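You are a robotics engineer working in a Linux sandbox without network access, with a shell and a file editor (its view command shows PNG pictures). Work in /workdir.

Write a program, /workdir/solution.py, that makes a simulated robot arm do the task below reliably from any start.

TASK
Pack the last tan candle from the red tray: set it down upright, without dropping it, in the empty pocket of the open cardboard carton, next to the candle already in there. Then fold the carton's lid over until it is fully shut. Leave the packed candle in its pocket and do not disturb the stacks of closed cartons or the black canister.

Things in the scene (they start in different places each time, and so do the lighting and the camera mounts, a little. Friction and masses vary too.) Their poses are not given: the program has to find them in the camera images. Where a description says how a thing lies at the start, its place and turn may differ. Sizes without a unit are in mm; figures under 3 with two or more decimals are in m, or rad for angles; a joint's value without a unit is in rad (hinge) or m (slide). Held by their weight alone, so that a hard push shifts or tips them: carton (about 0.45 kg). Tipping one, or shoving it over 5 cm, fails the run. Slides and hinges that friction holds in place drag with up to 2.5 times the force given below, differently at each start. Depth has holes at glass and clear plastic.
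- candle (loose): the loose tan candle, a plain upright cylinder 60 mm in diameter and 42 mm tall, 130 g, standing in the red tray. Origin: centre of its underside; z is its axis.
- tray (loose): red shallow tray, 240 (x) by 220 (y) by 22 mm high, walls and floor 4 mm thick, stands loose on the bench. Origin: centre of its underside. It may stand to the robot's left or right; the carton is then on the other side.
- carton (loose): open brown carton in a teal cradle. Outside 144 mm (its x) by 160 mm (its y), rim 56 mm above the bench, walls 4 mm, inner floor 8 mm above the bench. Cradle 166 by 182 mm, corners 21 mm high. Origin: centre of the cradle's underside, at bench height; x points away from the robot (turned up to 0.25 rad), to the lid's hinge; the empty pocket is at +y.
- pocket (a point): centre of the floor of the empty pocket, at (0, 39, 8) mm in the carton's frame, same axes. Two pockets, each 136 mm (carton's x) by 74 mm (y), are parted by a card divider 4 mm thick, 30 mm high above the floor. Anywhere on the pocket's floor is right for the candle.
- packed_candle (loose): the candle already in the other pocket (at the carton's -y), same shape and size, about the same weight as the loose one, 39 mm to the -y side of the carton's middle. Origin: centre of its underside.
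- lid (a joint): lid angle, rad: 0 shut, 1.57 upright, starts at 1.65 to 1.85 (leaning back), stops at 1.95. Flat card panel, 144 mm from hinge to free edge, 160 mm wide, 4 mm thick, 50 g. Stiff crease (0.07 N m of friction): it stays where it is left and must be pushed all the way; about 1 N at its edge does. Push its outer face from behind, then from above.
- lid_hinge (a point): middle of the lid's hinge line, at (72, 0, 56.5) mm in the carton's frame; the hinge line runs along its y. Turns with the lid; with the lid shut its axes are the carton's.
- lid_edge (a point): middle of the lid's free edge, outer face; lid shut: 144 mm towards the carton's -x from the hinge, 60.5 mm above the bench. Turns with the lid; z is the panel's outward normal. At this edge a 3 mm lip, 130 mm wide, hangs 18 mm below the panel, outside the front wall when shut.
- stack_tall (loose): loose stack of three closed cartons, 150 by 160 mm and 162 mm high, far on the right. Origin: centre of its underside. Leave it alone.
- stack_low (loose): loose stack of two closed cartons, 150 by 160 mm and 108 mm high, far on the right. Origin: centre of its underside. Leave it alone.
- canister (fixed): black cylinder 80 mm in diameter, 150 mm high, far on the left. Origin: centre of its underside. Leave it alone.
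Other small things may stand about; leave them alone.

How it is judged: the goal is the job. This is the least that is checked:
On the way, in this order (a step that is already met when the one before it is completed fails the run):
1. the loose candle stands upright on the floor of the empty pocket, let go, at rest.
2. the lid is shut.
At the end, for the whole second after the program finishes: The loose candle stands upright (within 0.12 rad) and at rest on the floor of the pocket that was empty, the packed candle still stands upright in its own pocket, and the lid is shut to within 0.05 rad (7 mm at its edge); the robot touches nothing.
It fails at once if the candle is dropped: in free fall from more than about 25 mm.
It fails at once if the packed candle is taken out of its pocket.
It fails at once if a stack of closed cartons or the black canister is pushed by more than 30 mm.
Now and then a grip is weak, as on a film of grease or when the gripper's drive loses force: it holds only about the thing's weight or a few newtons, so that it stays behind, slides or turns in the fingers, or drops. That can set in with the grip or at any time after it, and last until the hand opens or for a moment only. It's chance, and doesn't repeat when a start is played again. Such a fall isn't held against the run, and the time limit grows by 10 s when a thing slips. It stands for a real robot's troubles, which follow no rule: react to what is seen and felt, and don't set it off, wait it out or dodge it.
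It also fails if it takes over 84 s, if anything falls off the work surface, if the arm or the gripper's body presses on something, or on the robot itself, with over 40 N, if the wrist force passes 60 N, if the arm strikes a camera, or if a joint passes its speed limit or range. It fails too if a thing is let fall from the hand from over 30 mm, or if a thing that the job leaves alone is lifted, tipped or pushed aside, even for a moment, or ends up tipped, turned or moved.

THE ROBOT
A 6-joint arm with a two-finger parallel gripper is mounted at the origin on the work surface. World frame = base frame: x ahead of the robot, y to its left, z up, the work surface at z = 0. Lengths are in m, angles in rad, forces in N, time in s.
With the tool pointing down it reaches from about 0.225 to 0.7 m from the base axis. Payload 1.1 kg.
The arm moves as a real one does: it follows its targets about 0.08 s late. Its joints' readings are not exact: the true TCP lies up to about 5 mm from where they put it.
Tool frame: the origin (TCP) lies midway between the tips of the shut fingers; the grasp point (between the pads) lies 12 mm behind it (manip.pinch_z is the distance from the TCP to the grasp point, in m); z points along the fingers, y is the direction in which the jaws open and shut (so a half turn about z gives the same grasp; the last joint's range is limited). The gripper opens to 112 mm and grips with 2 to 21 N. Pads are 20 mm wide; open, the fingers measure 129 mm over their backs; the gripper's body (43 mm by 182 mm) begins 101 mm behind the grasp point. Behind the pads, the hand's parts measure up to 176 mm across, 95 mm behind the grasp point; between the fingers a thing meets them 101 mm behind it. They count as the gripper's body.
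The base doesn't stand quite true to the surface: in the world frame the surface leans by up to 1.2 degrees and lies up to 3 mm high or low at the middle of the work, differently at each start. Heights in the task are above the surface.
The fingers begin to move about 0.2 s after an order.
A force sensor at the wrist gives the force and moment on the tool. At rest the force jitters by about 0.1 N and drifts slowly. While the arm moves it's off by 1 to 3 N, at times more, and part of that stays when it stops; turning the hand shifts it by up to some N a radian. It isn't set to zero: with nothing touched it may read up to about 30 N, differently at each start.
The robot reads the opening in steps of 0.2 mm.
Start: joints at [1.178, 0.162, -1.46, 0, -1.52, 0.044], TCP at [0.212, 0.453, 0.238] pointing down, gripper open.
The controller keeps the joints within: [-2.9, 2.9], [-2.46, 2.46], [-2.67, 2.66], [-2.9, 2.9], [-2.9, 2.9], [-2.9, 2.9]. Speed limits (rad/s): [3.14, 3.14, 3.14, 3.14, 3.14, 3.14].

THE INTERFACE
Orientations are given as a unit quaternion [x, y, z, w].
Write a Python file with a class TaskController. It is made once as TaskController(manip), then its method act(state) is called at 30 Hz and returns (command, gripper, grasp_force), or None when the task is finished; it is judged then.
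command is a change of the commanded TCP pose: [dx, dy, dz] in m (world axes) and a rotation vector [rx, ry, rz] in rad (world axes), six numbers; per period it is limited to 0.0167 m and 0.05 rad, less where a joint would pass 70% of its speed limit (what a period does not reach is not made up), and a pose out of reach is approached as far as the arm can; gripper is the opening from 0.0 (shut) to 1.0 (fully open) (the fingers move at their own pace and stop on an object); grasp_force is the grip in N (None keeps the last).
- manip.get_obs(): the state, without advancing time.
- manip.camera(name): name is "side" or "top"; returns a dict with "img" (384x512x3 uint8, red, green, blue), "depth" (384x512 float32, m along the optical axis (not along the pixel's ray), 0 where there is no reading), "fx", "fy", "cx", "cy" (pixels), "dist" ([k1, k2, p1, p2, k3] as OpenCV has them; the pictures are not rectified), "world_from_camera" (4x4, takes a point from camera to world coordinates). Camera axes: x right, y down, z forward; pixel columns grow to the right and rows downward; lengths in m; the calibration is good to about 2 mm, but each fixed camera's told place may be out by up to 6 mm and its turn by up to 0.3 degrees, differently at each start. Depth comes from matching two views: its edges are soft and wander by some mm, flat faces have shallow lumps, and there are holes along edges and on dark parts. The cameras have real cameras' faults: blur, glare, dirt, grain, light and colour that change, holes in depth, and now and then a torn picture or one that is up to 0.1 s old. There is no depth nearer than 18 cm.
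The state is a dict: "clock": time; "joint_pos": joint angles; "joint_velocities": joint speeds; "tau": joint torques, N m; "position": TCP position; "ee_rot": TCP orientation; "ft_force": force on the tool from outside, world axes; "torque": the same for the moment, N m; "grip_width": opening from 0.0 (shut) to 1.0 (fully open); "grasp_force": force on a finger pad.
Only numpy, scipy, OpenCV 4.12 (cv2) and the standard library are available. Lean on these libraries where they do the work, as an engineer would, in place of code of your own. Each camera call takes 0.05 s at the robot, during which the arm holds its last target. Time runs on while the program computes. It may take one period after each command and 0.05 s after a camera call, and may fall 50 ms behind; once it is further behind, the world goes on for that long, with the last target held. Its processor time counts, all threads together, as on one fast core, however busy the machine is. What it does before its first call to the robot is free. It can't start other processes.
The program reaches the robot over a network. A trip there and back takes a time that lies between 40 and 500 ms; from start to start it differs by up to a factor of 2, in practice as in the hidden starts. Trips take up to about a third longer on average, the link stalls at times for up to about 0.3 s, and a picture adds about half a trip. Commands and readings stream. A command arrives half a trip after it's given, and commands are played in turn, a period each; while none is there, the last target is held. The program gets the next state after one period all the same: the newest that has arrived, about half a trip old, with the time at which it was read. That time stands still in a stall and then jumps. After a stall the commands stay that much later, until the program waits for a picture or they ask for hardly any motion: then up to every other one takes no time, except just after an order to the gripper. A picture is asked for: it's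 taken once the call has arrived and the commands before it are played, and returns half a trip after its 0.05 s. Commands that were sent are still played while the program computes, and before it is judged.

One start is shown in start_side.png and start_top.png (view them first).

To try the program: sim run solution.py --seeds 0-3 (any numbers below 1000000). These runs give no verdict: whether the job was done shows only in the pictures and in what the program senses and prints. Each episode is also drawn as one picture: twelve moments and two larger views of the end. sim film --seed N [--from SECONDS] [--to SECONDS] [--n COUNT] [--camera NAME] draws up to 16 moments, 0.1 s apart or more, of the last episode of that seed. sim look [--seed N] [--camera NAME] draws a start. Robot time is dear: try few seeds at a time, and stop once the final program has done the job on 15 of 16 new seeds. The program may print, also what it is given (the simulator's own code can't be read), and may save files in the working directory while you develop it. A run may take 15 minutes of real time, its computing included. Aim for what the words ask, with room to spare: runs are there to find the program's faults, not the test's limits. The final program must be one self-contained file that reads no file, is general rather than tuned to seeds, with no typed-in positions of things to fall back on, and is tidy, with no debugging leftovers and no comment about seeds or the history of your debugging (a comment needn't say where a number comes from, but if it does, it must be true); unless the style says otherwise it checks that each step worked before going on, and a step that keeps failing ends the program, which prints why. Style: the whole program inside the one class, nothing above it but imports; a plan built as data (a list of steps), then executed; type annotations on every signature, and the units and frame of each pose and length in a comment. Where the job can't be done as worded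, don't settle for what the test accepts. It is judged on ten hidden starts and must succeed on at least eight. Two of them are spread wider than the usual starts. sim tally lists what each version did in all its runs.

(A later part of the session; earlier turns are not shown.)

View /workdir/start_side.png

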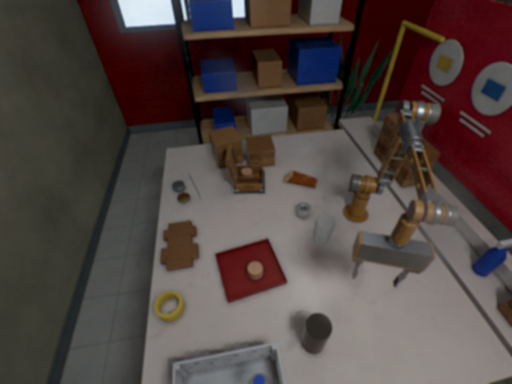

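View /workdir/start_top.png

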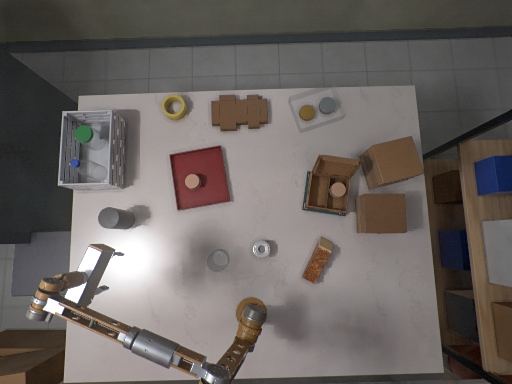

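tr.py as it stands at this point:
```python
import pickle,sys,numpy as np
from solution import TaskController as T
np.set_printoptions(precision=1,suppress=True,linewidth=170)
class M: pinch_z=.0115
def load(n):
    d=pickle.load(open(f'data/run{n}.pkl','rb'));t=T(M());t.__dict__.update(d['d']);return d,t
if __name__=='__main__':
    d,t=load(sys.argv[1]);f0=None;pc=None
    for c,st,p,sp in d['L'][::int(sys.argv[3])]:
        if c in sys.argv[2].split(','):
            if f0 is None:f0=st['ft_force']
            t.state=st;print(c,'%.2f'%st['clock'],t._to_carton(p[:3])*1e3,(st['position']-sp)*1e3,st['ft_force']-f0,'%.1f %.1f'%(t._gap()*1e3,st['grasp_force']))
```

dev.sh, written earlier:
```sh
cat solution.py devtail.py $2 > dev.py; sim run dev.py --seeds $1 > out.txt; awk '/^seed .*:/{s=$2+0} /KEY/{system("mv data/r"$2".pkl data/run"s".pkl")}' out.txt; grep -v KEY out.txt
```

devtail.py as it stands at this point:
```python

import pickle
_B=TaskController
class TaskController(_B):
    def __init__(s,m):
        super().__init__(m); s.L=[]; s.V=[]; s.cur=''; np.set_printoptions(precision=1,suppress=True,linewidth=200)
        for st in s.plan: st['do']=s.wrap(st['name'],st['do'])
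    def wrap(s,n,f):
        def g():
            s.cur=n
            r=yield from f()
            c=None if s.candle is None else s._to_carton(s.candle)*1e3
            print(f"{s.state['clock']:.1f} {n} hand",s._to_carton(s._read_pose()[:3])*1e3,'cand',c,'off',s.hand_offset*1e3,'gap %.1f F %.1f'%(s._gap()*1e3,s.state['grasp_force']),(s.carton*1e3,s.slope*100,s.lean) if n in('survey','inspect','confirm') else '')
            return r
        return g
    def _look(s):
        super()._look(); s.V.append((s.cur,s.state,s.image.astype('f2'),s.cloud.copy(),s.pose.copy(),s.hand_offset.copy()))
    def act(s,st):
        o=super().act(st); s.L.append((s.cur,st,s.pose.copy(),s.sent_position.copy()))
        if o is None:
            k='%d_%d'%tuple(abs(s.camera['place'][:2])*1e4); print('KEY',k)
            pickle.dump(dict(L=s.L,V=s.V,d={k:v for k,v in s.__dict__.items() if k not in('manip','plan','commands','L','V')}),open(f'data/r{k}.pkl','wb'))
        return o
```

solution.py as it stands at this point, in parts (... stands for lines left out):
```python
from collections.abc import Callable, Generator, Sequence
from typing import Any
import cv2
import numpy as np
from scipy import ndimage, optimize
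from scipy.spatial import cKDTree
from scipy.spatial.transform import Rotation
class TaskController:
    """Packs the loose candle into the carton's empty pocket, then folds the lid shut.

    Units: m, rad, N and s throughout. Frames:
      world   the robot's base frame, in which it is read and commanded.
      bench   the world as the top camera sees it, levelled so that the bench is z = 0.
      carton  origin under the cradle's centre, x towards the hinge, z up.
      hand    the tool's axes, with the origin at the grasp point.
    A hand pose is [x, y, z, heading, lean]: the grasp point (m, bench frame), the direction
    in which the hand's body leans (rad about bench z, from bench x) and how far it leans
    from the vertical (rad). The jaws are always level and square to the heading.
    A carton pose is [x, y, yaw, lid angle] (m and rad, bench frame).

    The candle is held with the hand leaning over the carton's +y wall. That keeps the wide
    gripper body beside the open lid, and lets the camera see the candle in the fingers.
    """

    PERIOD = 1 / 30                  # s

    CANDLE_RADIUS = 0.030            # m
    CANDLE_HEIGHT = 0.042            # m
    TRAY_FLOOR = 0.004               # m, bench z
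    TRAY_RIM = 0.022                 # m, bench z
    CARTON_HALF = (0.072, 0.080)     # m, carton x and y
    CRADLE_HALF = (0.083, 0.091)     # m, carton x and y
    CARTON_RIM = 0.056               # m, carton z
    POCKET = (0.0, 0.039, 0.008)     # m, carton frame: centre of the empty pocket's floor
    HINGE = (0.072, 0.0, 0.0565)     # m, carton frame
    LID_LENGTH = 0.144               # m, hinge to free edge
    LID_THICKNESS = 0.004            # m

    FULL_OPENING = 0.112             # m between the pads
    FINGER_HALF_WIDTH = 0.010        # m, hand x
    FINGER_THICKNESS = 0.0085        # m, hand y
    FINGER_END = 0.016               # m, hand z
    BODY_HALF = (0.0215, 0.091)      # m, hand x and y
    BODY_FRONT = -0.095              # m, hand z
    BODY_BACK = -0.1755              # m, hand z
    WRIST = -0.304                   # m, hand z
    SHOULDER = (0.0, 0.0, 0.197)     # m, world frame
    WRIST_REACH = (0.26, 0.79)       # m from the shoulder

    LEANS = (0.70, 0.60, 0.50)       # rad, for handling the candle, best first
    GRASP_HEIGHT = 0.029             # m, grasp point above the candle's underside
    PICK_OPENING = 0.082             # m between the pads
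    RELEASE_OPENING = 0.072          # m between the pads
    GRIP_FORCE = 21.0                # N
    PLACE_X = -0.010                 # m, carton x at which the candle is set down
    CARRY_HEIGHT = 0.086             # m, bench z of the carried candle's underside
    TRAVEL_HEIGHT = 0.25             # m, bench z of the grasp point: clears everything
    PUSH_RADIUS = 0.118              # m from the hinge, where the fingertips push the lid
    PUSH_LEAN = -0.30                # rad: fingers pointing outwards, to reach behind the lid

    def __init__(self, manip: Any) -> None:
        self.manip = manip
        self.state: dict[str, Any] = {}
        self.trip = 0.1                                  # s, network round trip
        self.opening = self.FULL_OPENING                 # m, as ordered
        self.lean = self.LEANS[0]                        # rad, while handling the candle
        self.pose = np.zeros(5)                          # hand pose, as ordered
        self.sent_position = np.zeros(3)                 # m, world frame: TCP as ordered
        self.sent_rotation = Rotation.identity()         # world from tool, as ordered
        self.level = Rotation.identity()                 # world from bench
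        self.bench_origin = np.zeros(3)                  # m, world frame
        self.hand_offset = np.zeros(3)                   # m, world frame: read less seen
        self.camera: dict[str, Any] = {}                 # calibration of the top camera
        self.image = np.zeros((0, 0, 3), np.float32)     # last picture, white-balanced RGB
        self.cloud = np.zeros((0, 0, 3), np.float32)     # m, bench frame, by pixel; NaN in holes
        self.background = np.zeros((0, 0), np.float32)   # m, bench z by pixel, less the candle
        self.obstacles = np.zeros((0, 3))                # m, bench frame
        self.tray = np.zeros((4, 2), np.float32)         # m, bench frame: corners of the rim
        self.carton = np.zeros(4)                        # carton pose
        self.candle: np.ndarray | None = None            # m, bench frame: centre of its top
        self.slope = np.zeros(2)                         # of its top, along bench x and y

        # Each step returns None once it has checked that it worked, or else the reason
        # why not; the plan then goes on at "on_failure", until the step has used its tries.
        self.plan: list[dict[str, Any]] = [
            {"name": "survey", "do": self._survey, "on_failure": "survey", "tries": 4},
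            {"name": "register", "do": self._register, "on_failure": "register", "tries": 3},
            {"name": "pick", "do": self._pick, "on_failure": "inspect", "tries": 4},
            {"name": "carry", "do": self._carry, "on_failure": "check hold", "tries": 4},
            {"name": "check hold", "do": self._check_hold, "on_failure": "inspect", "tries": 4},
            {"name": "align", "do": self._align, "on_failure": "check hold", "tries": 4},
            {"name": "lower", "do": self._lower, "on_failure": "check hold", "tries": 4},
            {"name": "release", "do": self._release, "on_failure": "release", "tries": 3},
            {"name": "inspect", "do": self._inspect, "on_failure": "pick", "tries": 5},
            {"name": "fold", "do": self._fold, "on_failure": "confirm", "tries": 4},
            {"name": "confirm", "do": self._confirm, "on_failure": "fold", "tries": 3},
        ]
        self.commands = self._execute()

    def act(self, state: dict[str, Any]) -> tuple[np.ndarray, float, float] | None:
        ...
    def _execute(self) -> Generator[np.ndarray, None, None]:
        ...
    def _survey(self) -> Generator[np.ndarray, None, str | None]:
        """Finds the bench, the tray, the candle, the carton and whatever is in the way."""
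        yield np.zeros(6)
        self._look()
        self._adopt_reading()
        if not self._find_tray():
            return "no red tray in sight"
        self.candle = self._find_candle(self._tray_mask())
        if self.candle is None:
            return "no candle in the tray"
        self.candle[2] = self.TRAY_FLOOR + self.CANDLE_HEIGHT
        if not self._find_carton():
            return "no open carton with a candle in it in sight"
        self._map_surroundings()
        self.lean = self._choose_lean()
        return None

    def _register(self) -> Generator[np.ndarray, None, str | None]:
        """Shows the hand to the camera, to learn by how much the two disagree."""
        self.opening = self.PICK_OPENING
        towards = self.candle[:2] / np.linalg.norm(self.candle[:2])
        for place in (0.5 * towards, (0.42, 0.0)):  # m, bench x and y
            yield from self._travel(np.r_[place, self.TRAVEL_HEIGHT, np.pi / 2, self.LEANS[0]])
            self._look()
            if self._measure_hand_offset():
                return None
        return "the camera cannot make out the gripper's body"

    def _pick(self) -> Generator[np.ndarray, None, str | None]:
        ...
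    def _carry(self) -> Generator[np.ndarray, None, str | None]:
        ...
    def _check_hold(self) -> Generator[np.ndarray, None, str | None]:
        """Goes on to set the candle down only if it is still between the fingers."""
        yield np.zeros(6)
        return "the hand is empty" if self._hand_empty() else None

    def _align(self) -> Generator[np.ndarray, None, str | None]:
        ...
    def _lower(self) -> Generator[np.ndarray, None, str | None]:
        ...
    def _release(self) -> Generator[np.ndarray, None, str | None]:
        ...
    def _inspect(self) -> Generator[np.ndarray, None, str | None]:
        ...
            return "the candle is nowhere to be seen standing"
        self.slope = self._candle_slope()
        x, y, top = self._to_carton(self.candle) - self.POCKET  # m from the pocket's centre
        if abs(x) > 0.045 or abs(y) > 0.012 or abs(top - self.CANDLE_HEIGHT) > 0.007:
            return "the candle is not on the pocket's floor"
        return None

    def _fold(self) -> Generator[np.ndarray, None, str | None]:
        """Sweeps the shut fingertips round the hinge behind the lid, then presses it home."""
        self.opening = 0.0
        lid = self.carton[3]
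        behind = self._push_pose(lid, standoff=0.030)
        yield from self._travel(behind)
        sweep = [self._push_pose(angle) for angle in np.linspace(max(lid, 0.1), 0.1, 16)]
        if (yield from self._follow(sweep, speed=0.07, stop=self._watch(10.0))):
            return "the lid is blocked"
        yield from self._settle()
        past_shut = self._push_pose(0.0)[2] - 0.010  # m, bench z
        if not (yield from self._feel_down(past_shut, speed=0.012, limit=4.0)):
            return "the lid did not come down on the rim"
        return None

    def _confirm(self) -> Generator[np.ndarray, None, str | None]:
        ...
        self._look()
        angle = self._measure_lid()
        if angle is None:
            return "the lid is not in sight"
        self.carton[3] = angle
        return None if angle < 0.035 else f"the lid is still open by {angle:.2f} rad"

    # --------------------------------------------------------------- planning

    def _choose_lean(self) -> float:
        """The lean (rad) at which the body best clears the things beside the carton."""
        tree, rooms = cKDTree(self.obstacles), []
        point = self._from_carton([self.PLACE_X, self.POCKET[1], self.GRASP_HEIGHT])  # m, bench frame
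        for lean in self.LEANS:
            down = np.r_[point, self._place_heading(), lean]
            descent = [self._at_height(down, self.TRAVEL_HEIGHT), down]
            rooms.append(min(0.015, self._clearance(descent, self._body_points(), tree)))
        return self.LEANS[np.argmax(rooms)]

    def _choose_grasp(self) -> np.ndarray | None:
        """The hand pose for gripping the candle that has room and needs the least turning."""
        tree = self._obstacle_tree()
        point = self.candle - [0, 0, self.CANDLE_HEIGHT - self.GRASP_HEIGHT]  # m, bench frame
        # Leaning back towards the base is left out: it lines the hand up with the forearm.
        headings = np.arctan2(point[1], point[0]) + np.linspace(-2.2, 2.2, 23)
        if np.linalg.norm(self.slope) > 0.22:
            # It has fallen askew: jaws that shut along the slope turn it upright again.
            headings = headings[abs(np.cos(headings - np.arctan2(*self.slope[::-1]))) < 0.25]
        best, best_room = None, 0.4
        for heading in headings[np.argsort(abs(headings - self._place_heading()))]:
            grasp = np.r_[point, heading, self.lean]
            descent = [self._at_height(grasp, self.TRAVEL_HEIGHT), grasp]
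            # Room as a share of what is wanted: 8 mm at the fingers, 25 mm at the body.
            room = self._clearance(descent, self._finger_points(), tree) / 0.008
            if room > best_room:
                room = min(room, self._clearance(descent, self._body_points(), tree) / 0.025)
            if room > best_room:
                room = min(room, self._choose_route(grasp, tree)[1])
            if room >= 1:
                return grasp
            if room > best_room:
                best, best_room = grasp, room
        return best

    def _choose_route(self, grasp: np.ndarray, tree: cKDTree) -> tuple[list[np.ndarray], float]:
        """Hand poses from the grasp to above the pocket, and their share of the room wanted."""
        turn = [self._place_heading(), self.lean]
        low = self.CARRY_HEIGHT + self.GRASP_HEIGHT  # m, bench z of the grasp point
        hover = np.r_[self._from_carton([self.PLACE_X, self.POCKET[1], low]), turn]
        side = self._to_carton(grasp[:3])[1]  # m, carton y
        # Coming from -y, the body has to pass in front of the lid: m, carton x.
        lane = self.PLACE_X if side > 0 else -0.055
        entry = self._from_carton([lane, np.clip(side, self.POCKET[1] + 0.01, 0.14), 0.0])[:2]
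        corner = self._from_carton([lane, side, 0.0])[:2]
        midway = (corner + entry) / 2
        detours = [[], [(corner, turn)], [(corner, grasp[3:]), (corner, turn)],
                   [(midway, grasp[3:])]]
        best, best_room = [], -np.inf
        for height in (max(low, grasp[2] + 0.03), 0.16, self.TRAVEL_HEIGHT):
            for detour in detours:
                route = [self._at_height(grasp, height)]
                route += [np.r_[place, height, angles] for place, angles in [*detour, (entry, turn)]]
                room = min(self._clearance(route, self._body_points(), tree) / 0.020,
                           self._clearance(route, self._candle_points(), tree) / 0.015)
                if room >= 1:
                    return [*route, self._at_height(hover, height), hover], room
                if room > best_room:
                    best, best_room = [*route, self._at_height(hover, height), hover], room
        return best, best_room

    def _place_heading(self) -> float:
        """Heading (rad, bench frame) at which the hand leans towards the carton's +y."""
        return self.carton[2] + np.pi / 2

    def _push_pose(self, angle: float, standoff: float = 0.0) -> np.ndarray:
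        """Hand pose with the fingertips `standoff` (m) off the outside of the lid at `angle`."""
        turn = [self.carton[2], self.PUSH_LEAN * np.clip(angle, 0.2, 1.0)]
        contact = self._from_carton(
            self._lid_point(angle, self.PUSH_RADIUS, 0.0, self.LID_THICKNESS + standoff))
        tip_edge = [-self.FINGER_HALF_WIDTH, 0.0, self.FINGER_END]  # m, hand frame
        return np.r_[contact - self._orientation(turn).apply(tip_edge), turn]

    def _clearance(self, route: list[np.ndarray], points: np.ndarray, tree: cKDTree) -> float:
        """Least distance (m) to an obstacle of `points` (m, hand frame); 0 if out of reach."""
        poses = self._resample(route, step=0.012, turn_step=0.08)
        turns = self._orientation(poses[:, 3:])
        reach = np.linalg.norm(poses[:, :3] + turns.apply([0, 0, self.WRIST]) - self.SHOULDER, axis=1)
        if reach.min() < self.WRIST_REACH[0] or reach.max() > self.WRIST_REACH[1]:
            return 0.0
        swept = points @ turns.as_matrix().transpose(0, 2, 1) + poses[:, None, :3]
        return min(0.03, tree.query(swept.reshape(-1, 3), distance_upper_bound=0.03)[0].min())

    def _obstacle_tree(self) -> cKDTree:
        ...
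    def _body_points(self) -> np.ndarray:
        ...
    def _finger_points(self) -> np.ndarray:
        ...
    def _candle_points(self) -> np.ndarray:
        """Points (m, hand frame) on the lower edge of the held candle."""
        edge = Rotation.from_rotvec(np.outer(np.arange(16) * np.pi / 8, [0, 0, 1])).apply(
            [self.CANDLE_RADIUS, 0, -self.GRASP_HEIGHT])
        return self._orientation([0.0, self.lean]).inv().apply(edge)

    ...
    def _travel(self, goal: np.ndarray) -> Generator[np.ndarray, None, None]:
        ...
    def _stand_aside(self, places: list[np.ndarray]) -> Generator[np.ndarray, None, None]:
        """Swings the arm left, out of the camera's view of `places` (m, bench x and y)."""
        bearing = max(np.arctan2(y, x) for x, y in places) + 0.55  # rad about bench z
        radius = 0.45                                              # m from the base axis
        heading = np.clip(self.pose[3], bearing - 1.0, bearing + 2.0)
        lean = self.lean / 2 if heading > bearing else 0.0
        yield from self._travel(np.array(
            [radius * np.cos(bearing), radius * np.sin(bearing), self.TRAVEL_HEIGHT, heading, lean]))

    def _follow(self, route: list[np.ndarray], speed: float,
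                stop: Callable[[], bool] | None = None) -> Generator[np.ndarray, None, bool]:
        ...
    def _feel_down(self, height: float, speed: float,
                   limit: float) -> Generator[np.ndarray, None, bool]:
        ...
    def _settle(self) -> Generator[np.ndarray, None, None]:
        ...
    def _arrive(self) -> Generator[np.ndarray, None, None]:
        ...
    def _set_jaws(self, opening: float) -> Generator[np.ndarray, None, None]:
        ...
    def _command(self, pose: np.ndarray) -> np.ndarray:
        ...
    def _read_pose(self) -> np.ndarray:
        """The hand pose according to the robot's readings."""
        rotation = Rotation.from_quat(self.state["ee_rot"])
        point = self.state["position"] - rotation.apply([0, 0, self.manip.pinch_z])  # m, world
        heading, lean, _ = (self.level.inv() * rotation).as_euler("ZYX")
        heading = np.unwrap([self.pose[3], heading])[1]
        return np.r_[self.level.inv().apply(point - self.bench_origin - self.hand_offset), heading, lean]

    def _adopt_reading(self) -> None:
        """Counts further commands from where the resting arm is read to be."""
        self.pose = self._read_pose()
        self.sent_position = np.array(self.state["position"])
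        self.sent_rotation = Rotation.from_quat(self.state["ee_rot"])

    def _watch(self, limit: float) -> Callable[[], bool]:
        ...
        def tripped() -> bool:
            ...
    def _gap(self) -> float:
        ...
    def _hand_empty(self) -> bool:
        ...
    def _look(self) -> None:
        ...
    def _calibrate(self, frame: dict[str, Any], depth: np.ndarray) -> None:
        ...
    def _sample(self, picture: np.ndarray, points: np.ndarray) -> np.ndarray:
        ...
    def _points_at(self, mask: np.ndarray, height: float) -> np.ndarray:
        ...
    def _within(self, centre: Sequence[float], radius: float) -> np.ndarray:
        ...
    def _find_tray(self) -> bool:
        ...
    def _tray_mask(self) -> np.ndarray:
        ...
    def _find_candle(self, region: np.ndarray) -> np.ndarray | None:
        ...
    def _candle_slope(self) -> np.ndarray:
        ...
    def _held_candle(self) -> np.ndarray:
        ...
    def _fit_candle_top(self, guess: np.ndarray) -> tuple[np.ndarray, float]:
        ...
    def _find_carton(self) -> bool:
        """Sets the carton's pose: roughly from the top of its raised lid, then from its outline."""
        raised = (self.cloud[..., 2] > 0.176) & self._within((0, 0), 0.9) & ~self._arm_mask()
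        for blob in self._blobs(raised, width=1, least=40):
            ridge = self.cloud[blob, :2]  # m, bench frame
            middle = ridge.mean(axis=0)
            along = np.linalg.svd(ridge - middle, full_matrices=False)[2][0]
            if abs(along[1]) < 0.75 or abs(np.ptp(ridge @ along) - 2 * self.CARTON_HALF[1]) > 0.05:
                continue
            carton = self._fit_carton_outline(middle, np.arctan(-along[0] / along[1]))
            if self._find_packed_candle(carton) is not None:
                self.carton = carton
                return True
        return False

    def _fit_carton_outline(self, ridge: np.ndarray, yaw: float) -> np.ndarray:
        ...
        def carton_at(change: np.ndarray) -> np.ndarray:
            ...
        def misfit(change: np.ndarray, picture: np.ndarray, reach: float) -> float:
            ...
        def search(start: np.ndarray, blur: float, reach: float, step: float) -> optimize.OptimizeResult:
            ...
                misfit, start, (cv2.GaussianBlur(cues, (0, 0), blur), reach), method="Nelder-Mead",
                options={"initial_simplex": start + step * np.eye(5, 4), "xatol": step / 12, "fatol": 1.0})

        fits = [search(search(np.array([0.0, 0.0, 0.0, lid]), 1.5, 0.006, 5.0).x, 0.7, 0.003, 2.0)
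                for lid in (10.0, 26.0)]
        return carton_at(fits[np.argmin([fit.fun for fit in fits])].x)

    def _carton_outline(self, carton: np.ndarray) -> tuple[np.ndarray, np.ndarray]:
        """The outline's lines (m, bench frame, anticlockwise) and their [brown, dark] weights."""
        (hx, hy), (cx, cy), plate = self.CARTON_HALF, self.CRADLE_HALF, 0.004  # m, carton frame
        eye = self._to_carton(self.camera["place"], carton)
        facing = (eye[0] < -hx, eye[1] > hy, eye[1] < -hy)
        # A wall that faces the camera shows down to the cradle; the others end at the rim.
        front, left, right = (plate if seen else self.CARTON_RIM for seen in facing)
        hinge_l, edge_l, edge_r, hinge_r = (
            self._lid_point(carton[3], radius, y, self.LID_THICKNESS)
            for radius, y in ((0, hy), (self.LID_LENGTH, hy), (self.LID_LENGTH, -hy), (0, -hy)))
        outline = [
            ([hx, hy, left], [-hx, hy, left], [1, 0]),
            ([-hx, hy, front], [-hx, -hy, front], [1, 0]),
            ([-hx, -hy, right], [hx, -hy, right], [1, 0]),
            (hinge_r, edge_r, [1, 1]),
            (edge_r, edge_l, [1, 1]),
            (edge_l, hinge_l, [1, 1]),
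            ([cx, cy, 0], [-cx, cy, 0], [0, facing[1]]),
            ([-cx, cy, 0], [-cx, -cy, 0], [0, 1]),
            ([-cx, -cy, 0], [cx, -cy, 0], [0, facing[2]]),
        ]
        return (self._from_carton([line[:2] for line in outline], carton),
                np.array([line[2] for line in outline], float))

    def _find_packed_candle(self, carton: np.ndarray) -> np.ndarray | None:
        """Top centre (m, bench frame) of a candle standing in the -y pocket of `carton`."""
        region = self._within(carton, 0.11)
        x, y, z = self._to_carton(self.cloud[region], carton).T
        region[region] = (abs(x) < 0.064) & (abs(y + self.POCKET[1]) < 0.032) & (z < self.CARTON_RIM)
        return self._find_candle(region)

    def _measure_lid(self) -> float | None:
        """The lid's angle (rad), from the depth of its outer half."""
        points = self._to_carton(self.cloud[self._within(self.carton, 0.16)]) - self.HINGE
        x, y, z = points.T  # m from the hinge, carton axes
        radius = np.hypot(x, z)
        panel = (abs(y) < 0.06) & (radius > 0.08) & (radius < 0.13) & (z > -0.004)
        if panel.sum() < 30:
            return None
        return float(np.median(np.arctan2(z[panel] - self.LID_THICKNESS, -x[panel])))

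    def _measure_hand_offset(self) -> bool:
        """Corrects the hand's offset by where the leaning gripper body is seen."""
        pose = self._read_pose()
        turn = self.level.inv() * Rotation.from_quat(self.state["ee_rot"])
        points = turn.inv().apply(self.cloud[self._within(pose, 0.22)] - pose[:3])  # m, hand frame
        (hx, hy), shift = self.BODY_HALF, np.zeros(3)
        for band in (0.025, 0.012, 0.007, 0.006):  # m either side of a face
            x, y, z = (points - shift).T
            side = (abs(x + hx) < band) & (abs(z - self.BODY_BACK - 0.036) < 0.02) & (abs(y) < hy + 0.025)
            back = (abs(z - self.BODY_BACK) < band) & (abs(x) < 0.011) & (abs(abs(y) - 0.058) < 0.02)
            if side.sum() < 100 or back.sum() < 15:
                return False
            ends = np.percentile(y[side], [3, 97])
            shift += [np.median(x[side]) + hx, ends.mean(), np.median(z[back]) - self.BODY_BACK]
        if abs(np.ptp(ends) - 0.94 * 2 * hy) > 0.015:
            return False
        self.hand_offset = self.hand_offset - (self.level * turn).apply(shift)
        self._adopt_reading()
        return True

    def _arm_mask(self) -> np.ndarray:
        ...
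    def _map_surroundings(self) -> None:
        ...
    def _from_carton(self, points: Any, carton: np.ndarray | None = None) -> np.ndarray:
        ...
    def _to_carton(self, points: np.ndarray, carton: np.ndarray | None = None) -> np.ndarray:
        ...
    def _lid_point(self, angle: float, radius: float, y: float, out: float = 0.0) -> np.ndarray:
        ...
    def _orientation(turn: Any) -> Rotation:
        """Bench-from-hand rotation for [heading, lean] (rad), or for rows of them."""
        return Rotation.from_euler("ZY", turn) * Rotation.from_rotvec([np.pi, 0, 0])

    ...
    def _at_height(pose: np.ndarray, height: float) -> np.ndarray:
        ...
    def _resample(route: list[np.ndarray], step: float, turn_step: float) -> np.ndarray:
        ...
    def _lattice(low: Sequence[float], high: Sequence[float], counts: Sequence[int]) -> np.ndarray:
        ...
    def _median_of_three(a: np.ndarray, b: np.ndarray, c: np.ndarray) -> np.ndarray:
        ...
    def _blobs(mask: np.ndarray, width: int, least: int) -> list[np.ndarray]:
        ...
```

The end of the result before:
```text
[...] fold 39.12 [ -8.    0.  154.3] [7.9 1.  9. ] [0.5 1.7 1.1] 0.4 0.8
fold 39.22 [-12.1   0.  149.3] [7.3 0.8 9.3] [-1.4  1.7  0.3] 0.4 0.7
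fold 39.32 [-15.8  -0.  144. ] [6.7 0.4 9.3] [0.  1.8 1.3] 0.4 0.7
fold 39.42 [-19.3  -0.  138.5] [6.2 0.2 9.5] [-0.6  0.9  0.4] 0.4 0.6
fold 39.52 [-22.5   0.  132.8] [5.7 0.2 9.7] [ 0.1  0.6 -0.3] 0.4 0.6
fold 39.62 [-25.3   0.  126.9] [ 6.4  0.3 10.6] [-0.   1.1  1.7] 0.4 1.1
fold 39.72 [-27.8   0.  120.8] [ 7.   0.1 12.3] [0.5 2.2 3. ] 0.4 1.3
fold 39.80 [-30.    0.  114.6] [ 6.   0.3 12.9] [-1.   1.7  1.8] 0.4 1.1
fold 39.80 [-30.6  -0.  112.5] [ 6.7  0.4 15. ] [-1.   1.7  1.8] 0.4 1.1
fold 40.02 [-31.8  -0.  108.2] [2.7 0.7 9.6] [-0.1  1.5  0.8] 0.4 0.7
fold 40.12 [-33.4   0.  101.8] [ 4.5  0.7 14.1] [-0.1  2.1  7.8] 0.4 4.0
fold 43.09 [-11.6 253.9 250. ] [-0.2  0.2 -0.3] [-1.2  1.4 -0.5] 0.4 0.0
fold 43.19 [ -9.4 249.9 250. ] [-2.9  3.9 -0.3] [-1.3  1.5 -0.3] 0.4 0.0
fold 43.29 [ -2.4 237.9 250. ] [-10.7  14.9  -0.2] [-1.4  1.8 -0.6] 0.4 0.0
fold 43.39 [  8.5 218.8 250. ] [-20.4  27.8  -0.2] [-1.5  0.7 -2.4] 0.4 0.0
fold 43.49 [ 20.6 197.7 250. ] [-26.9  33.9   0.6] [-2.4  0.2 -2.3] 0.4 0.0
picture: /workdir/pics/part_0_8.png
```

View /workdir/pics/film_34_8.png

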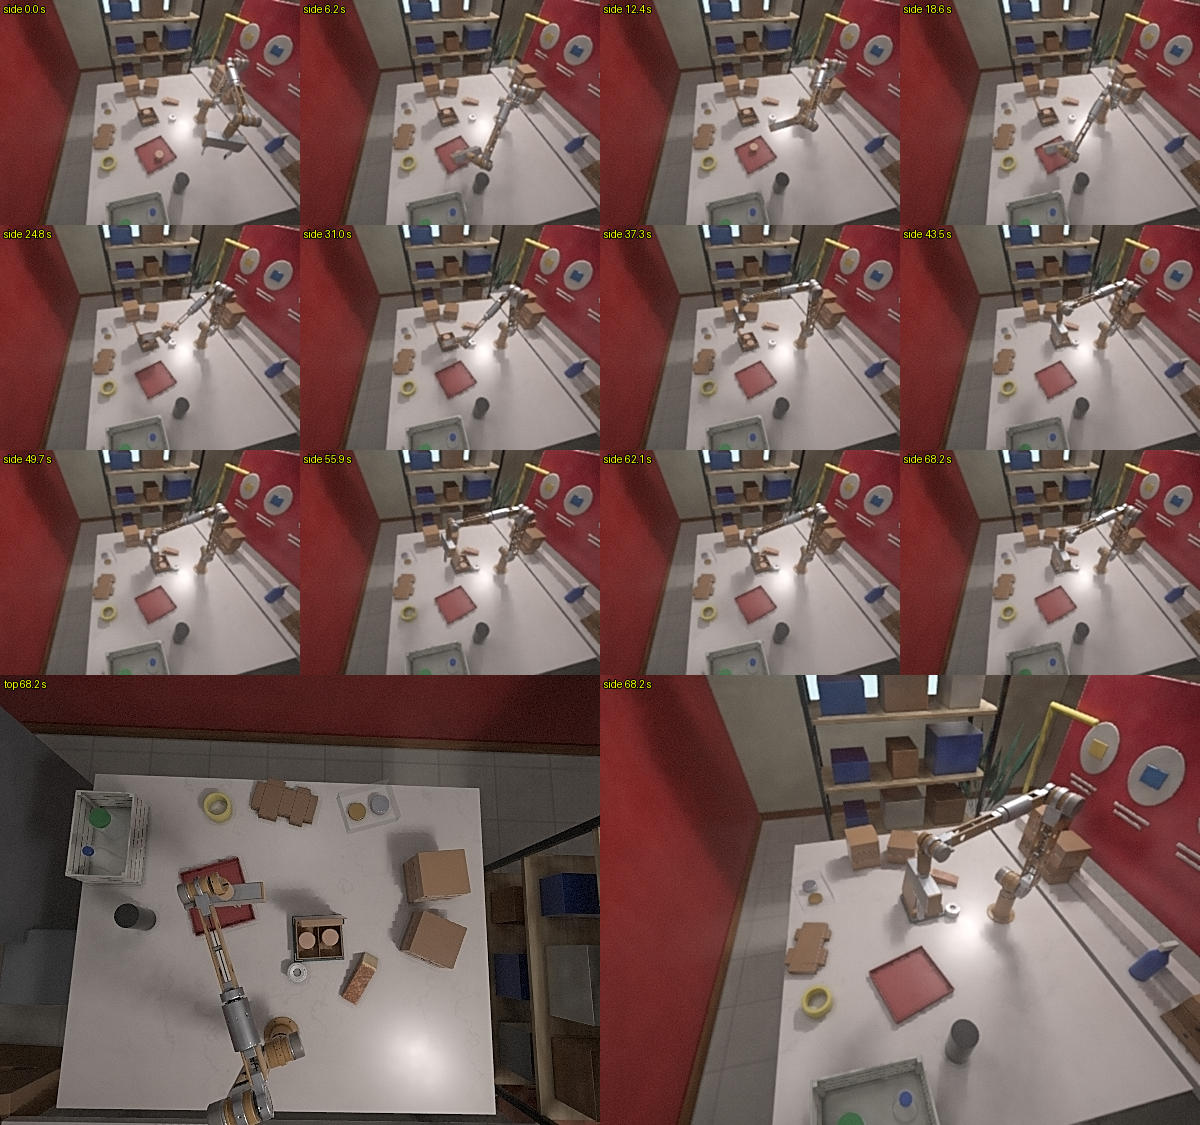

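```bash
cd /workdir; sim film --seed 8 --from 36.8 --to 40.1 --n 12 --camera side; ls -t pics | head -3; python3 - <<'E'
import cv2,glob,os
f=max(glob.glob('pics/part*'),key=os.path.getmtime);im=cv2.imread(f);print(im.shape)
cv2.imwrite('b.png',im)
from tr import *
for n in (0,1,4,5,6,7,8,9,10):
    d,t=load(n);L=[l for l in d['L'] if l[0]=='fold'];X=np.array([t._to_carton(l[2][:3]) for l in L]);F=np.array([l[1]['ft_force'] for l in L]);G=np.array([l[1]['grasp_force'] for l in L])
    i=np.argmax(X[:,2]<.2);out=[]
    j=i+np.argmax(G[i:]>0);f0=F[j-12:j-4].mean(0)
    for k in range(j,j+90,15): out.append('%5.2f %5.2f g%.2f |'%(*(F[k:k+15].mean(0)-f0)[[0,2]],G[k:k+15].mean()))
    print(n,*out)
E
```

View /workdir/b.png

```text
picture: /workdir/pics/part_1_8.png
part_1_8.png
part_0_8.png
film_34_10.png
(675, 1200, 3)
0  0.71 -0.29 g0.37 |  0.85 -0.02 g0.39 |  0.94  0.65 g0.52 |  0.30  1.07 g0.52 |  0.91  0.89 g0.49 |  0.88  0.66 g0.46 |
1  1.18 -0.18 g0.29 |  0.79  0.03 g0.30 |  0.57 -0.13 g0.40 |  1.27  0.46 g0.37 |  0.81  0.69 g0.34 |  0.54  0.90 g0.31 |
4  0.57 -0.70 g0.22 |  0.49 -0.56 g0.24 | -0.11 -0.51 g0.29 |  0.54  0.12 g0.30 |  0.32 -0.11 g0.26 | -0.05  0.68 g0.23 |
5  0.74 -0.15 g0.35 |  0.50 -0.22 g0.36 |  0.71  0.23 g0.48 |  0.93  0.51 g0.46 |  0.85  0.82 g0.43 |  0.84  0.83 g0.40 |
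6  0.45 -0.29 g0.34 |  1.10 -0.16 g0.36 |  0.82  0.05 g0.47 |  0.40  0.12 g0.43 |  0.49  0.31 g0.40 | -0.13  0.33 g0.38 |
7  0.63 -0.92 g0.24 |  0.50 -0.73 g0.26 |  0.57 -0.65 g0.32 |  0.26 -0.67 g0.32 |  0.66 -0.02 g0.28 |  0.62  0.12 g0.26 |
8  0.84 -0.34 g0.42 |  1.23  0.08 g0.54 |  1.96  2.47 g1.10 |  1.69  2.20 g0.96 |  1.38  1.64 g0.81 |  1.10  2.60 g1.11 |
9  0.81 -0.88 g0.40 |  0.74 -0.42 g0.42 |  1.02 -0.22 g0.54 |  0.35  1.56 g0.57 |  0.08  1.56 g0.54 | -0.45  1.15 g0.52 |
10  0.77 -0.24 g0.26 |  0.67  0.20 g0.26 |  0.56 -0.49 g0.32 |  0.30  0.47 g0.31 | -0.46  0.69 g0.29 | -0.58  0.52 g0.27 |
```

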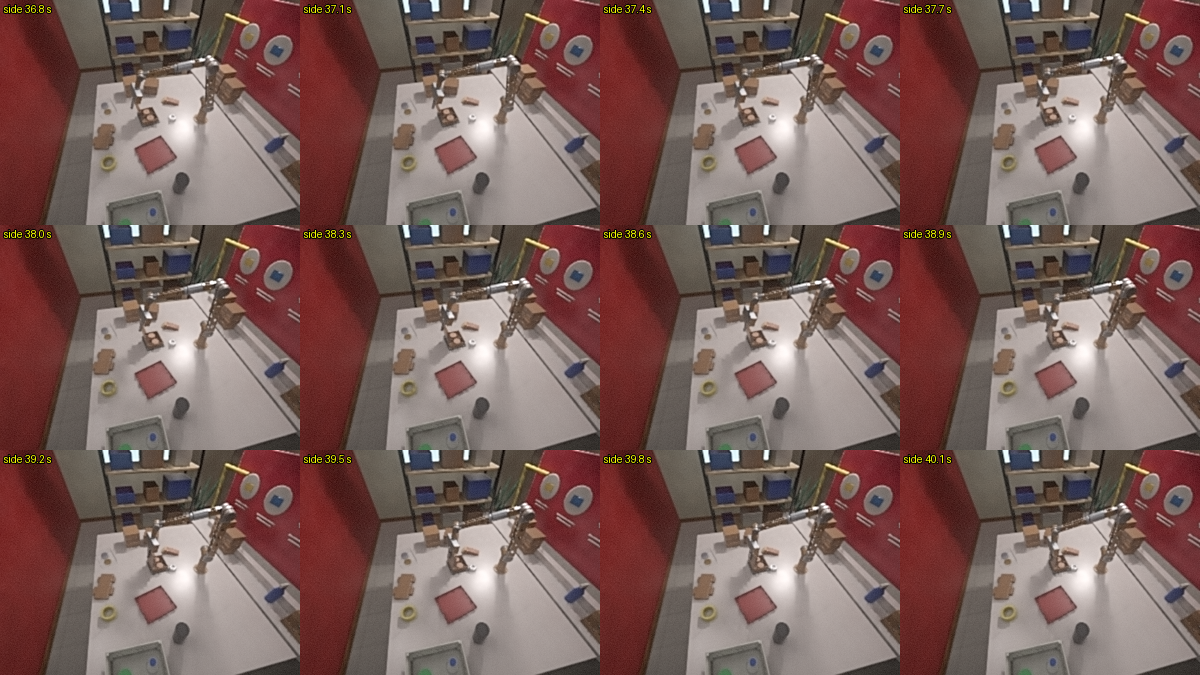

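```bash
cd /workdir; head -8 ed.py > ed0.py; cat ed0.py - > ed2.py <<'E'
fn("    A hand pose is [x","    A carton pose is",'''    A hand pose is [x, y, z, heading, lean, pitch]: the grasp point (m, bench frame), the
    direction of hand x (rad about bench z, from bench x), how far the hand's body leans that
    way (rad about the jaws' axis) and how far the jaws' axis is tipped (rad about hand x).
''')
rep('''see the candle in the fingers.
''','''see the candle in the fingers.
    A level push on the raised lid can drag the carton before the crease gives, so the lid is
    first turned past upright between the two fingers, and only then pushed from above.
''')
fn("    PUSH_RADIUS =","\n    def __init__",'''    FORK_OPENING = 0.026             # m between the pads while they turn the lid
    FORK_ENTRY_OPENING = 0.084       # m between the pads while they pass the lid's edge
    FORK_DEPTH = 0.058               # m, lid's edge behind the grasp point
    FORK_SKEW = 0.33                 # rad from lid to fingers: the inner tip just clears the lid
    LID_TIPPED = 1.18                # rad, lid angle from which it is pushed from above
''')
rep("    BODY_HALF =","    FINGER_BOW = 0.0055              # m, hand y: behind the pads each finger bows out\n    BODY_HALF =")
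rep("np.zeros(5)  ","np.zeros(6)  ")
fn('            {"name": "fold"','        ]\n','''            {"name": "tip lid", "do": self._tip_lid, "on_failure": "check tipped", "tries": 4},
            {"name": "check tipped", "do": self._check_tipped, "on_failure": "tip lid", "tries": 3},
            {"name": "shut lid", "do": self._shut_lid, "on_failure": "check shut", "tries": 4},
            {"name": "check shut", "do": self._check_shut, "on_failure": "tip lid", "tries": 3},
''')
rep("np.pi / 2, self.LEANS[0]])","np.pi / 2, self.LEANS[0], 0])")
fn("    def _fold(","    # --------------------------------------------------------------- planning",'''    def _tip_lid(self) -> Generator[np.ndarray, None, str | None]:
        """Turns the lid past upright with a finger on either side of it.

        The outer finger pushes the edge. Should the carton start to slide, the lid meets the
        inner fingertip, and the two bend the crease as a couple.
        """
        lid = self.carton[3]
        if self._lid_tipped():
            return None
        self.opening = self.FORK_ENTRY_OPENING
        skew = max(self.FORK_SKEW, lid - 1.32)  # rad: fingers point outwards, for the reach
        astride = self._fork_pose(lid, skew, 0.026)
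        yield from self._travel(self._backed_off(astride))
        blocked = yield from self._follow([astride, self._fork_pose(lid)], 0.09, self._watch(9.0))
        if not blocked:
            yield from self._set_jaws(self.FORK_OPENING)
            turn = [self._fork_pose(angle) for angle in np.linspace(lid, self.LID_TIPPED, 8)]
            blocked = yield from self._follow(turn, 0.04, self._watch(12.0))
            yield from self._set_jaws(self.FORK_ENTRY_OPENING)
        yield from self._follow([self._backed_off(self.pose)], speed=0.15)
        return "the fingers met resistance at the lid" if blocked else None

    def _check_tipped(self) -> Generator[np.ndarray, None, str | None]:
        """Withdraws the hand and checks that the lid leans well over the carton."""
        if not (yield from self._view_lid()):
            return "the lid is not in sight"
        return None if self._lid_tipped() else f"the lid still stands at {self.carton[3]:.2f} rad"

    def _shut_lid(self) -> Generator[np.ndarray, None, str | None]:
        """Pushes the lid down with the shut fingertips until the wrist feels it on the rim."""
        self.opening = 0.0
        lid = max(self.carton[3], 0.1)
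        yield from self._travel(self._push_pose(lid, standoff=0.020))
        sweep = [self._push_pose(angle) for angle in np.linspace(lid, 0.1, 12)]
        if (yield from self._follow(sweep, 0.08, self._watch(10.0))):
            return "the lid is blocked"
        yield from self._settle()
        past_shut = self._push_pose(0.0)[2] - 0.010  # m, bench z
        if not (yield from self._feel_down(past_shut, speed=0.012, limit=4.0)):
            return "the lid did not come down on the rim"
        return None

    def _check_shut(self) -> Generator[np.ndarray, None, str | None]:
        """Withdraws the hand and checks that the lid lies shut."""
        if not (yield from self._view_lid()):
            return "the lid is not in sight"
        return None if self.carton[3] < 0.035 else f"the lid is open by {self.carton[3]:.2f} rad"

    def _view_lid(self) -> Generator[np.ndarray, None, bool]:
        """Stands aside and renews the carton's pose; False if its lid cannot be measured."""
        yield from self._stand_aside([self.carton[:2]])
        self._look()
        return self._track_carton()

    def _lid_tipped(self) -> bool:
        return self.carton[3] < self.LID_TIPPED + 0.15

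''')
rep("self._place_heading(), lean]","self._place_heading(), lean, 0]")
rep("np.r_[point, heading, self.lean]","np.r_[point, heading, self.lean, 0]")
rep("[self._place_heading(), self.lean]","[self._place_heading(), self.lean, 0]")
rep("self._orientation([0.0, self.lean])","self._orientation([0, self.lean, 0])")
rep("self.TRAVEL_HEIGHT, heading, lean]","self.TRAVEL_HEIGHT, heading, lean, 0]")
fn("        if np.linalg.norm(self.slope)","            grasp = np.r_",'''        cost = abs(headings - self._place_heading())
        if np.linalg.norm(self.slope) > 0.25:
            # It has fallen askew: jaws that shut along the slope turn it upright again.
            cost += 20 * abs(np.cos(headings - np.arctan2(*self.slope[::-1])))
        best, best_room = None, 0.4
        for heading in headings[np.argsort(cost)]:
''')
fn("    def _push_pose(","    def _clearance(",'''    def _fork_pose(self, angle: float, skew: float = FORK_SKEW,
                   across: float = FORK_OPENING / 2 + FINGER_BOW) -> np.ndarray:
        """Hand pose astride the lid at `angle` (rad), tipped `skew` (rad) further than the lid.

        The lid's free edge lies at `across` (m, hand y), by default against the outer finger.
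        """
        turn = [self._place_heading(), 0, angle - skew - np.pi / 2]
        edge = self._from_carton(self._lid_point(angle, self.LID_LENGTH, 0.0, self.LID_THICKNESS))
        return np.r_[edge - self._orientation(turn).apply([0, across, -self.FORK_DEPTH]), turn]

    def _backed_off(self, pose: np.ndarray) -> np.ndarray:
        """The hand pose `pose` drawn back along the fingers until they are clear of the lid."""
        back = [0, 0, -(self.FORK_DEPTH + self.FINGER_END + 0.02)]  # m, hand frame
        return np.r_[pose[:3] + self._orientation(pose[3:]).apply(back), pose[3:]]

    def _push_pose(self, angle: float, standoff: float = 0.0) -> np.ndarray:
        """Hand pose with the fingertips `standoff` (m) off the outside of the lid at `angle` (rad)."""
        turn = [self._place_heading(), 0, -0.1]
        # m from the hinge. Sliding towards it, the tips' friction holds the carton back.
        radius = np.interp(angle, [0.0, 0.7, self.LID_TIPPED], [0.112, 0.116, 0.132])
        contact = self._from_carton(self._lid_point(angle, radius, 0.0, self.LID_THICKNESS + standoff))
        tip_edge = [0.0, -self.FINGER_THICKNESS, self.FINGER_END]  # m, hand frame
        return np.r_[contact - self._orientation(turn).apply(tip_edge), turn]

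''')
rep('''Heading (rad, bench frame) at which the hand leans towards the carton's +y.''','''Heading (rad, bench frame) towards the carton's +y: hand y is then carton x.''')
fn("        heading, lean, _ = (self.level","\n    def _adopt",'''        turn = (self.level.inv() * rotation * Rotation.from_rotvec([np.pi, 0, 0])).as_euler("ZYX")
        turn = np.unwrap([self.pose[3:], turn], axis=0)[1]
        return np.r_[self.level.inv().apply(point - self.bench_origin - self.hand_offset), turn]
''')
rep('[heading, lean] (rad)','[heading, lean, pitch] (rad)')
rep('from_euler("ZY", turn)','from_euler("ZYX", turn)')
fn("            carton = self._fit_carton_outline(middle","    def _carton_outline(",'''            yaw = np.arctan(-along[0] / along[1])
            guesses = [self._carton_under(middle, yaw, lid) for lid in (1.67, 1.83)]
            carton = self._fit_carton_outline(guesses, middle)
            if self._find_packed_candle(carton) is not None:
                self.carton = carton
                return True
        return False

    def _track_carton(self) -> bool:
        """Renews the pose of a carton that may have slid a little, with its lid at any angle."""
        guesses = [np.r_[self._from_carton([slide, 0, 0])[:2], self.carton[2:]]
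                   for slide in (0.0, -0.015, -0.03)]  # m, carton x
        carton = self._fit_carton_outline(guesses, None)
        points = self._to_carton(self.cloud[self._within(carton, 0.16)], carton) - self.HINGE
        x, y, z = points.T  # m from the hinge, carton axes
        radius = np.hypot(x, z)
        ridge = (abs(y) < 0.06) & (radius < 0.16) & (z > self.RIDGE_HEIGHT - self.HINGE[2])
        panel = (abs(y) < 0.06) & (radius > 0.08) & (radius < 0.13) & (z > -0.004)
        if ridge.sum() >= 30:  # A steep lid is seen edge-on: only its top shows well.
            carton[3] = np.arctan2(z[ridge], -x[ridge]).mean() - self.RIDGE[1] / self.RIDGE[0]
        elif panel.sum() >= 30:
            carton[3] = np.median((np.arctan2(z, -x) - self.LID_THICKNESS / radius)[panel])
        else:
            return False
        self.carton = carton
        return True

    def _carton_under(self, ridge: np.ndarray, yaw: float, lid: float) -> np.ndarray:
        """The carton pose with `yaw` and `lid` (rad) whose lid tops out at `ridge` (m, bench x, y)."""
        top = self._lid_point(lid, self.RIDGE[0], 0.0, self.RIDGE[1])  # m, carton frame
        return np.r_[ridge - top[0] * np.array([np.cos(yaw), np.sin(yaw)]), yaw, lid]

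    def _fit_carton_outline(self, guesses: list[np.ndarray], ridge: np.ndarray | None) -> np.ndarray:
        """The carton pose near `guesses` whose outline best parts brown and dark from the bench.

        `ridge` (m, bench x and y) is where depth puts the top of the open lid; without it,
        the lid is left out of the fit.
        """
        red, green, blue = cv2.split(self.image)
        bench = np.percentile(blue[self._within(guesses[0], 0.22)], 70)
        cues = np.dstack([(red - blue) / (red + green + blue + 20), -0.3 * blue / bench])

        def misfit(carton: np.ndarray, picture: np.ndarray, reach: float) -> float:
            """How much stronger the cues are `reach` (m) outside the outline than inside."""
            lines, weights = self._carton_outline(carton, with_lid=ridge is not None)
            starts, runs = lines[:, 0], lines[:, 1] - lines[:, 0]
            outward = np.cross(runs, self.camera["place"] - starts)
            outward *= reach / np.linalg.norm(outward, axis=1, keepdims=True)
            points = starts + np.linspace(0.1, 0.9, 16)[:, None, None] * runs
            values = self._sample(picture, np.vstack([points + outward, points - outward]))
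            outside, inside = np.split(values, 2)
            stray = 0.0 if ridge is None else carton[0] - self._carton_under(ridge, *carton[2:])[0]  # m
            return float(((outside - inside) * weights).mean()) + (stray / 0.08) ** 2

        fits = []
        for carton in guesses:
            for blur, reach, step in ((1.5, 0.006, 0.005), (0.7, 0.003, 0.002)):  # pixels, m, m
                simplex = carton + np.eye(5, 4) * [step, step, 10 * step, -7 * step]  # m and rad
                fit = optimize.minimize(
                    misfit, carton, (cv2.GaussianBlur(cues, (0, 0), blur), reach), method="Nelder-Mead",
                    options={"initial_simplex": simplex, "xatol": np.inf, "fatol": 1e-5, "maxfev": 150})
                carton = fit.x
            fits.append(fit)
        return fits[np.argmin([fit.fun for fit in fits])].x

''')
rep("def _carton_outline(self, carton: np.ndarray)","def _carton_outline(self, carton: np.ndarray, with_lid: bool)")
rep("[1, 1]),","[with_lid, with_lid]),")
rep("> 0.176)","> self.RIDGE_HEIGHT)")
rep("\n    FULL_OPENING =","""    RIDGE_HEIGHT = 0.176             # m, bench z: only the top of a steep lid and the arm pass it
    RIDGE = (0.140, -0.008)          # m from the hinge and out from the lid: middle of that top

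    FULL_OPENING =""")
rep("only the top of a steep lid and the arm pass it","above the stacks, below the top of a steep lid")
fn("    def _measure_lid(","    def _measure_hand_offset(","")
open('solution.py','w').write(s)
E
python3 ed2.py; sed -i '/^_f=T/,/^T._fit/d' off.py; OMP_NUM_THREADS=1 python3 off.py | cut -c1-160
sed -i "s/(s.carton\*1e3,s.slope\*100,s.lean) if n in('survey','inspect','confirm')/s.carton*1e3 if n in('survey','inspect','check tipped','check shut')/" devtail.py; sh dev.sh 8
```

```text
0 [0.5   0.301 0.046] [ 0.452 -0.204 -0.244  1.77 ] 0.7 [ 0.045 -0.067] pk [ 17.7 -36.6  50. ] sc 0.97 0.96 hd 0.02 4 0.115 1.50 t 0.16 0.01
1 [ 0.571 -0.253  0.046] [0.452 0.104 0.23  1.735] 0.7 [-0.043 -0.109] pk [-21.7 -36.8  49.4] sc 0.96 0.95 hd -0.02 5 0.115 1.50 t 0.17 0.01
2 [0.436 0.257 0.046] [ 0.556 -0.233 -0.203  1.796] 0.7 [-0.1   -0.099] pk [  5.5 -36.6  49.6] sc 0.97 0.98 hd -0.04 4 0.115 1.50 t 0.16 0.01
3 [ 0.435 -0.305  0.046] [0.507 0.129 0.056 1.819] 0.7 [-0.125 -0.117] pk [-12.6 -38.3  48.2] sc 0.97 0.98 hd -0.04 4 0.115 1.50 t 0.15 0.01
4 [0.615 0.235 0.046] [ 0.486 -0.27  -0.226  1.847] 0.7 [ 0.124 -0.109] pk [  2.  -38.9  51.4] sc 0.97 0.98 hd 0.42 4 0.115 1.50 t 0.16 0.01
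5 [ 0.47  -0.111  0.046] [ 0.368  0.246 -0.077  1.762] 0.7 [-0.003  0.002] pk [ 19.1 -39.1  49.1] sc 0.95 0.98 hd 0.07 5 0.115 1.50 t 0.14 0.01
6 [0.673 0.124 0.046] [ 0.443 -0.263 -0.089  1.71 ] 0.7 [ 0.156 -0.081] pk [-14.1 -42.5  50.5] sc 0.96 0.97 hd 0.3 4 0.115 1.50 t 0.15 0.01
7 [ 0.457 -0.193  0.046] [ 0.543  0.146 -0.107  1.834] 0.7 [ 0.124 -0.088] pk [ -0.2 -37.3  47.3] sc 0.98 0.97 hd -0.06 4 0.115 1.50 t 0.14 0.01
8 [0.463 0.277 0.046] [ 0.468 -0.111  0.111  1.767] 0.7 [-0.082  0.125] pk [ -2.6 -43.4  51.5] sc 0.97 0.96 hd 0.06 4 0.115 1.50 t 0.15 0.01
9 [ 0.428 -0.281  0.046] [0.405 0.169 0.154 1.799] 0.7 [0.011 0.007] pk [ -3.9 -38.3  49.8] sc 0.96 0.97 hd -0.11 4 0.115 1.50 t 0.15 0.01
10 [0.474 0.279 0.046] [ 0.486 -0.24  -0.187  1.816] 0.7 [-0.089  0.068] pk [ 18.6 -37.7  47.7] sc 0.97 0.96 hd -0.05 4 0.115 1.50 t 0.14 0.01
11 [0.32  0.289 0.046] [ 0.545 -0.271 -0.237  1.75 ] 0.7 [0.16  0.037] pk [  3.8 -39.4  49.4] sc 0.97 0.97 hd 0.0 4 0.115 1.50 t 0.14 0.01
12 [ 0.528 -0.249  0.046] [ 0.38   0.214 -0.144  1.851] 0.7 [0.006 0.093] pk [ 16.3 -41.8  46. ] sc 0.97 0.98 hd -0.07 5 0.115 1.50 t 0.16 0.02
13 [ 0.561 -0.236  0.046] [ 0.569  0.279 -0.086  1.688] 0.7 [0.12  0.203] pk [ 19.1 -40.5  47.6] sc 0.97 0.97 hd -0.08 5 0.115 1.50 t 0.15 0.01
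14 [ 0.453 -0.17   0.046] [0.401 0.133 0.186 1.805] 0.7 [-0.08   0.072] pk [  5.4 -38.7  49.2] sc 0.97 0.98 hd 0.09 4 0.115 1.32 t 0.15 0.01
15 [0.448 0.246 0.046] [ 0.512 -0.214 -0.241  1.709] 0.7 [ 0.19  -0.057] pk [ 20.5 -37.8  48.8] sc 0.97 0.98 hd -0.03 4 0.115 1.50 t 0.16 0.01
16 [ 0.574 -0.157  0.046] [ 0.591  0.196 -0.051  1.709] 0.7 [-0.033  0.025] pk [ 12.2 -40.5  47.5] sc 0.98 0.98 hd 0.01 5 0.115 1.50 t 0.16 0.01
17 [0.449 0.289 0.046] [ 0.522 -0.213 -0.073  1.781] 0.7 [-0.117 -0.068] pk [-19.9 -39.1  49.6] sc 0.97 0.97 hd 0.07 4 0.115 1.50 t 0.15 0.01
18 [ 0.528 -0.102  0.046] [ 0.42   0.266 -0.163  1.794] 0.7 [ 0.038 -0.058] pk [-17.1 -39.1  47.8] sc 0.95 0.93 hd 0.0 5 0.115 1.50 t 0.14 0.01
19 [ 0.566 -0.153  0.046] [ 0.552  0.21  -0.189  1.743] 0.7 [-0.011 -0.071] pk [ 16.1 -39.1  50.4] sc 0.97 0.98 hd -0.05 5 0.115 1.50 t 0.15 0.01
20 [ 0.519 -0.32   0.046] [0.408 0.178 0.031 1.648] 0.7 [0.097 0.072] pk [ -3.5 -39.6  49.8] sc 0.97 0.97 hd 0.05 5 0.115 1.45 t 0.13 0.02
21 [0.412 0.168 0.046] [ 0.527 -0.245 -0.22   1.7  ] 0.7 [ 0.054 -0.145] pk [  8.3 -40.3  48.6] sc 0.98 0.95 hd 0.04 4 0.115 1.50 t 0.15 0.01
22 [ 0.417 -0.287  0.046] [0.481 0.271 0.126 1.698] 0.7 [0.044 0.106] pk [  1.4 -37.1  47.8] sc 0.97 0.96 hd -0.1 4 0.115 1.50 t 0.14 0.01
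23 [0.386 0.184 0.046] [ 0.54  -0.21  -0.214  1.824] 0.7 [0.01  0.019] pk [  1.7 -40.9  51.1] sc 0.97 0.99 hd 0.09 4 0.115 1.50 t 0.15 0.01
-0.1472785159457093 1.7801718886192972
seed 8: stopped at 11.94 s: the program stopped with an error, or used up its computing time (11.94 s, 0.17 s of it while the program computed)
  peaks (forces smoothed over 0.04 s; joint_speed as a share of its limit): {'wrist_N': 2.27, 'joint_speed': 0.24}
  printed:
    Traceback (most recent call last):
      File "/workdir/dev.py", line 918, in act
        o=super().act(st); s.L.append((s.cur,st,s.pose.copy(),s.sent_position.copy()))
      File "/workdir/dev.py", line 115, in act
        command = next(self.commands, None)
      File "/workdir/dev.py", line 127, in _execute
        reason = yield from step["do"]()
                 ^^^^^^^^^^^^^^^^^^^^^^^
      File "/workdir/dev.py", line 910, in g
        r=yield from f()
          ^^^^^^^^^^^^^^
      File "/workdir/dev.py", line 216, in _align
        yield from self._follow([self.pose + np.r_[shift, 0, 0, 0]], speed=0.05)
                                 ~~~~~~~~~~^~~~~~~~~~~~~~~~~~~~~~~
    ValueError: operands could not be broadcast together with shapes (6,) (5,) 
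    0.5 survey hand [-192.7  591.7  245.1] cand [ 40.6 385.7  46. ] off [0. 0. 0.] gap 112.1 F 0.0 [ 467.6 -111.2  115.2 1769.1]
    3.2 register hand [  3.  369.4 256. ] cand [ 40.6 385.7  46. ] off [ 2.7 -0.6 -5.5] gap 82.0 F 0.0 
    8.2 pick hand [ 40.6 385.6  33. ] cand [ 40.6 385.7  46. ] off [ 4.3  1.4 -4.5] gap 59.6 F 21.0 
    11.4 carry hand [-10.   38.3 115.6] cand [ 40.6 385.7  46. ] off [ 4.3  1.4 -4.5] gap 59.6 F 21.0 
    11.4 check hold hand [-10.   38.4 115.6] cand [ 40.6 385.7  46. ] off [ 4.3  1.4 -4.5] gap 59.6 F 21.0 
seed 8 drawn, picture: /workdir/pics/film_35_8.png
1 run
```

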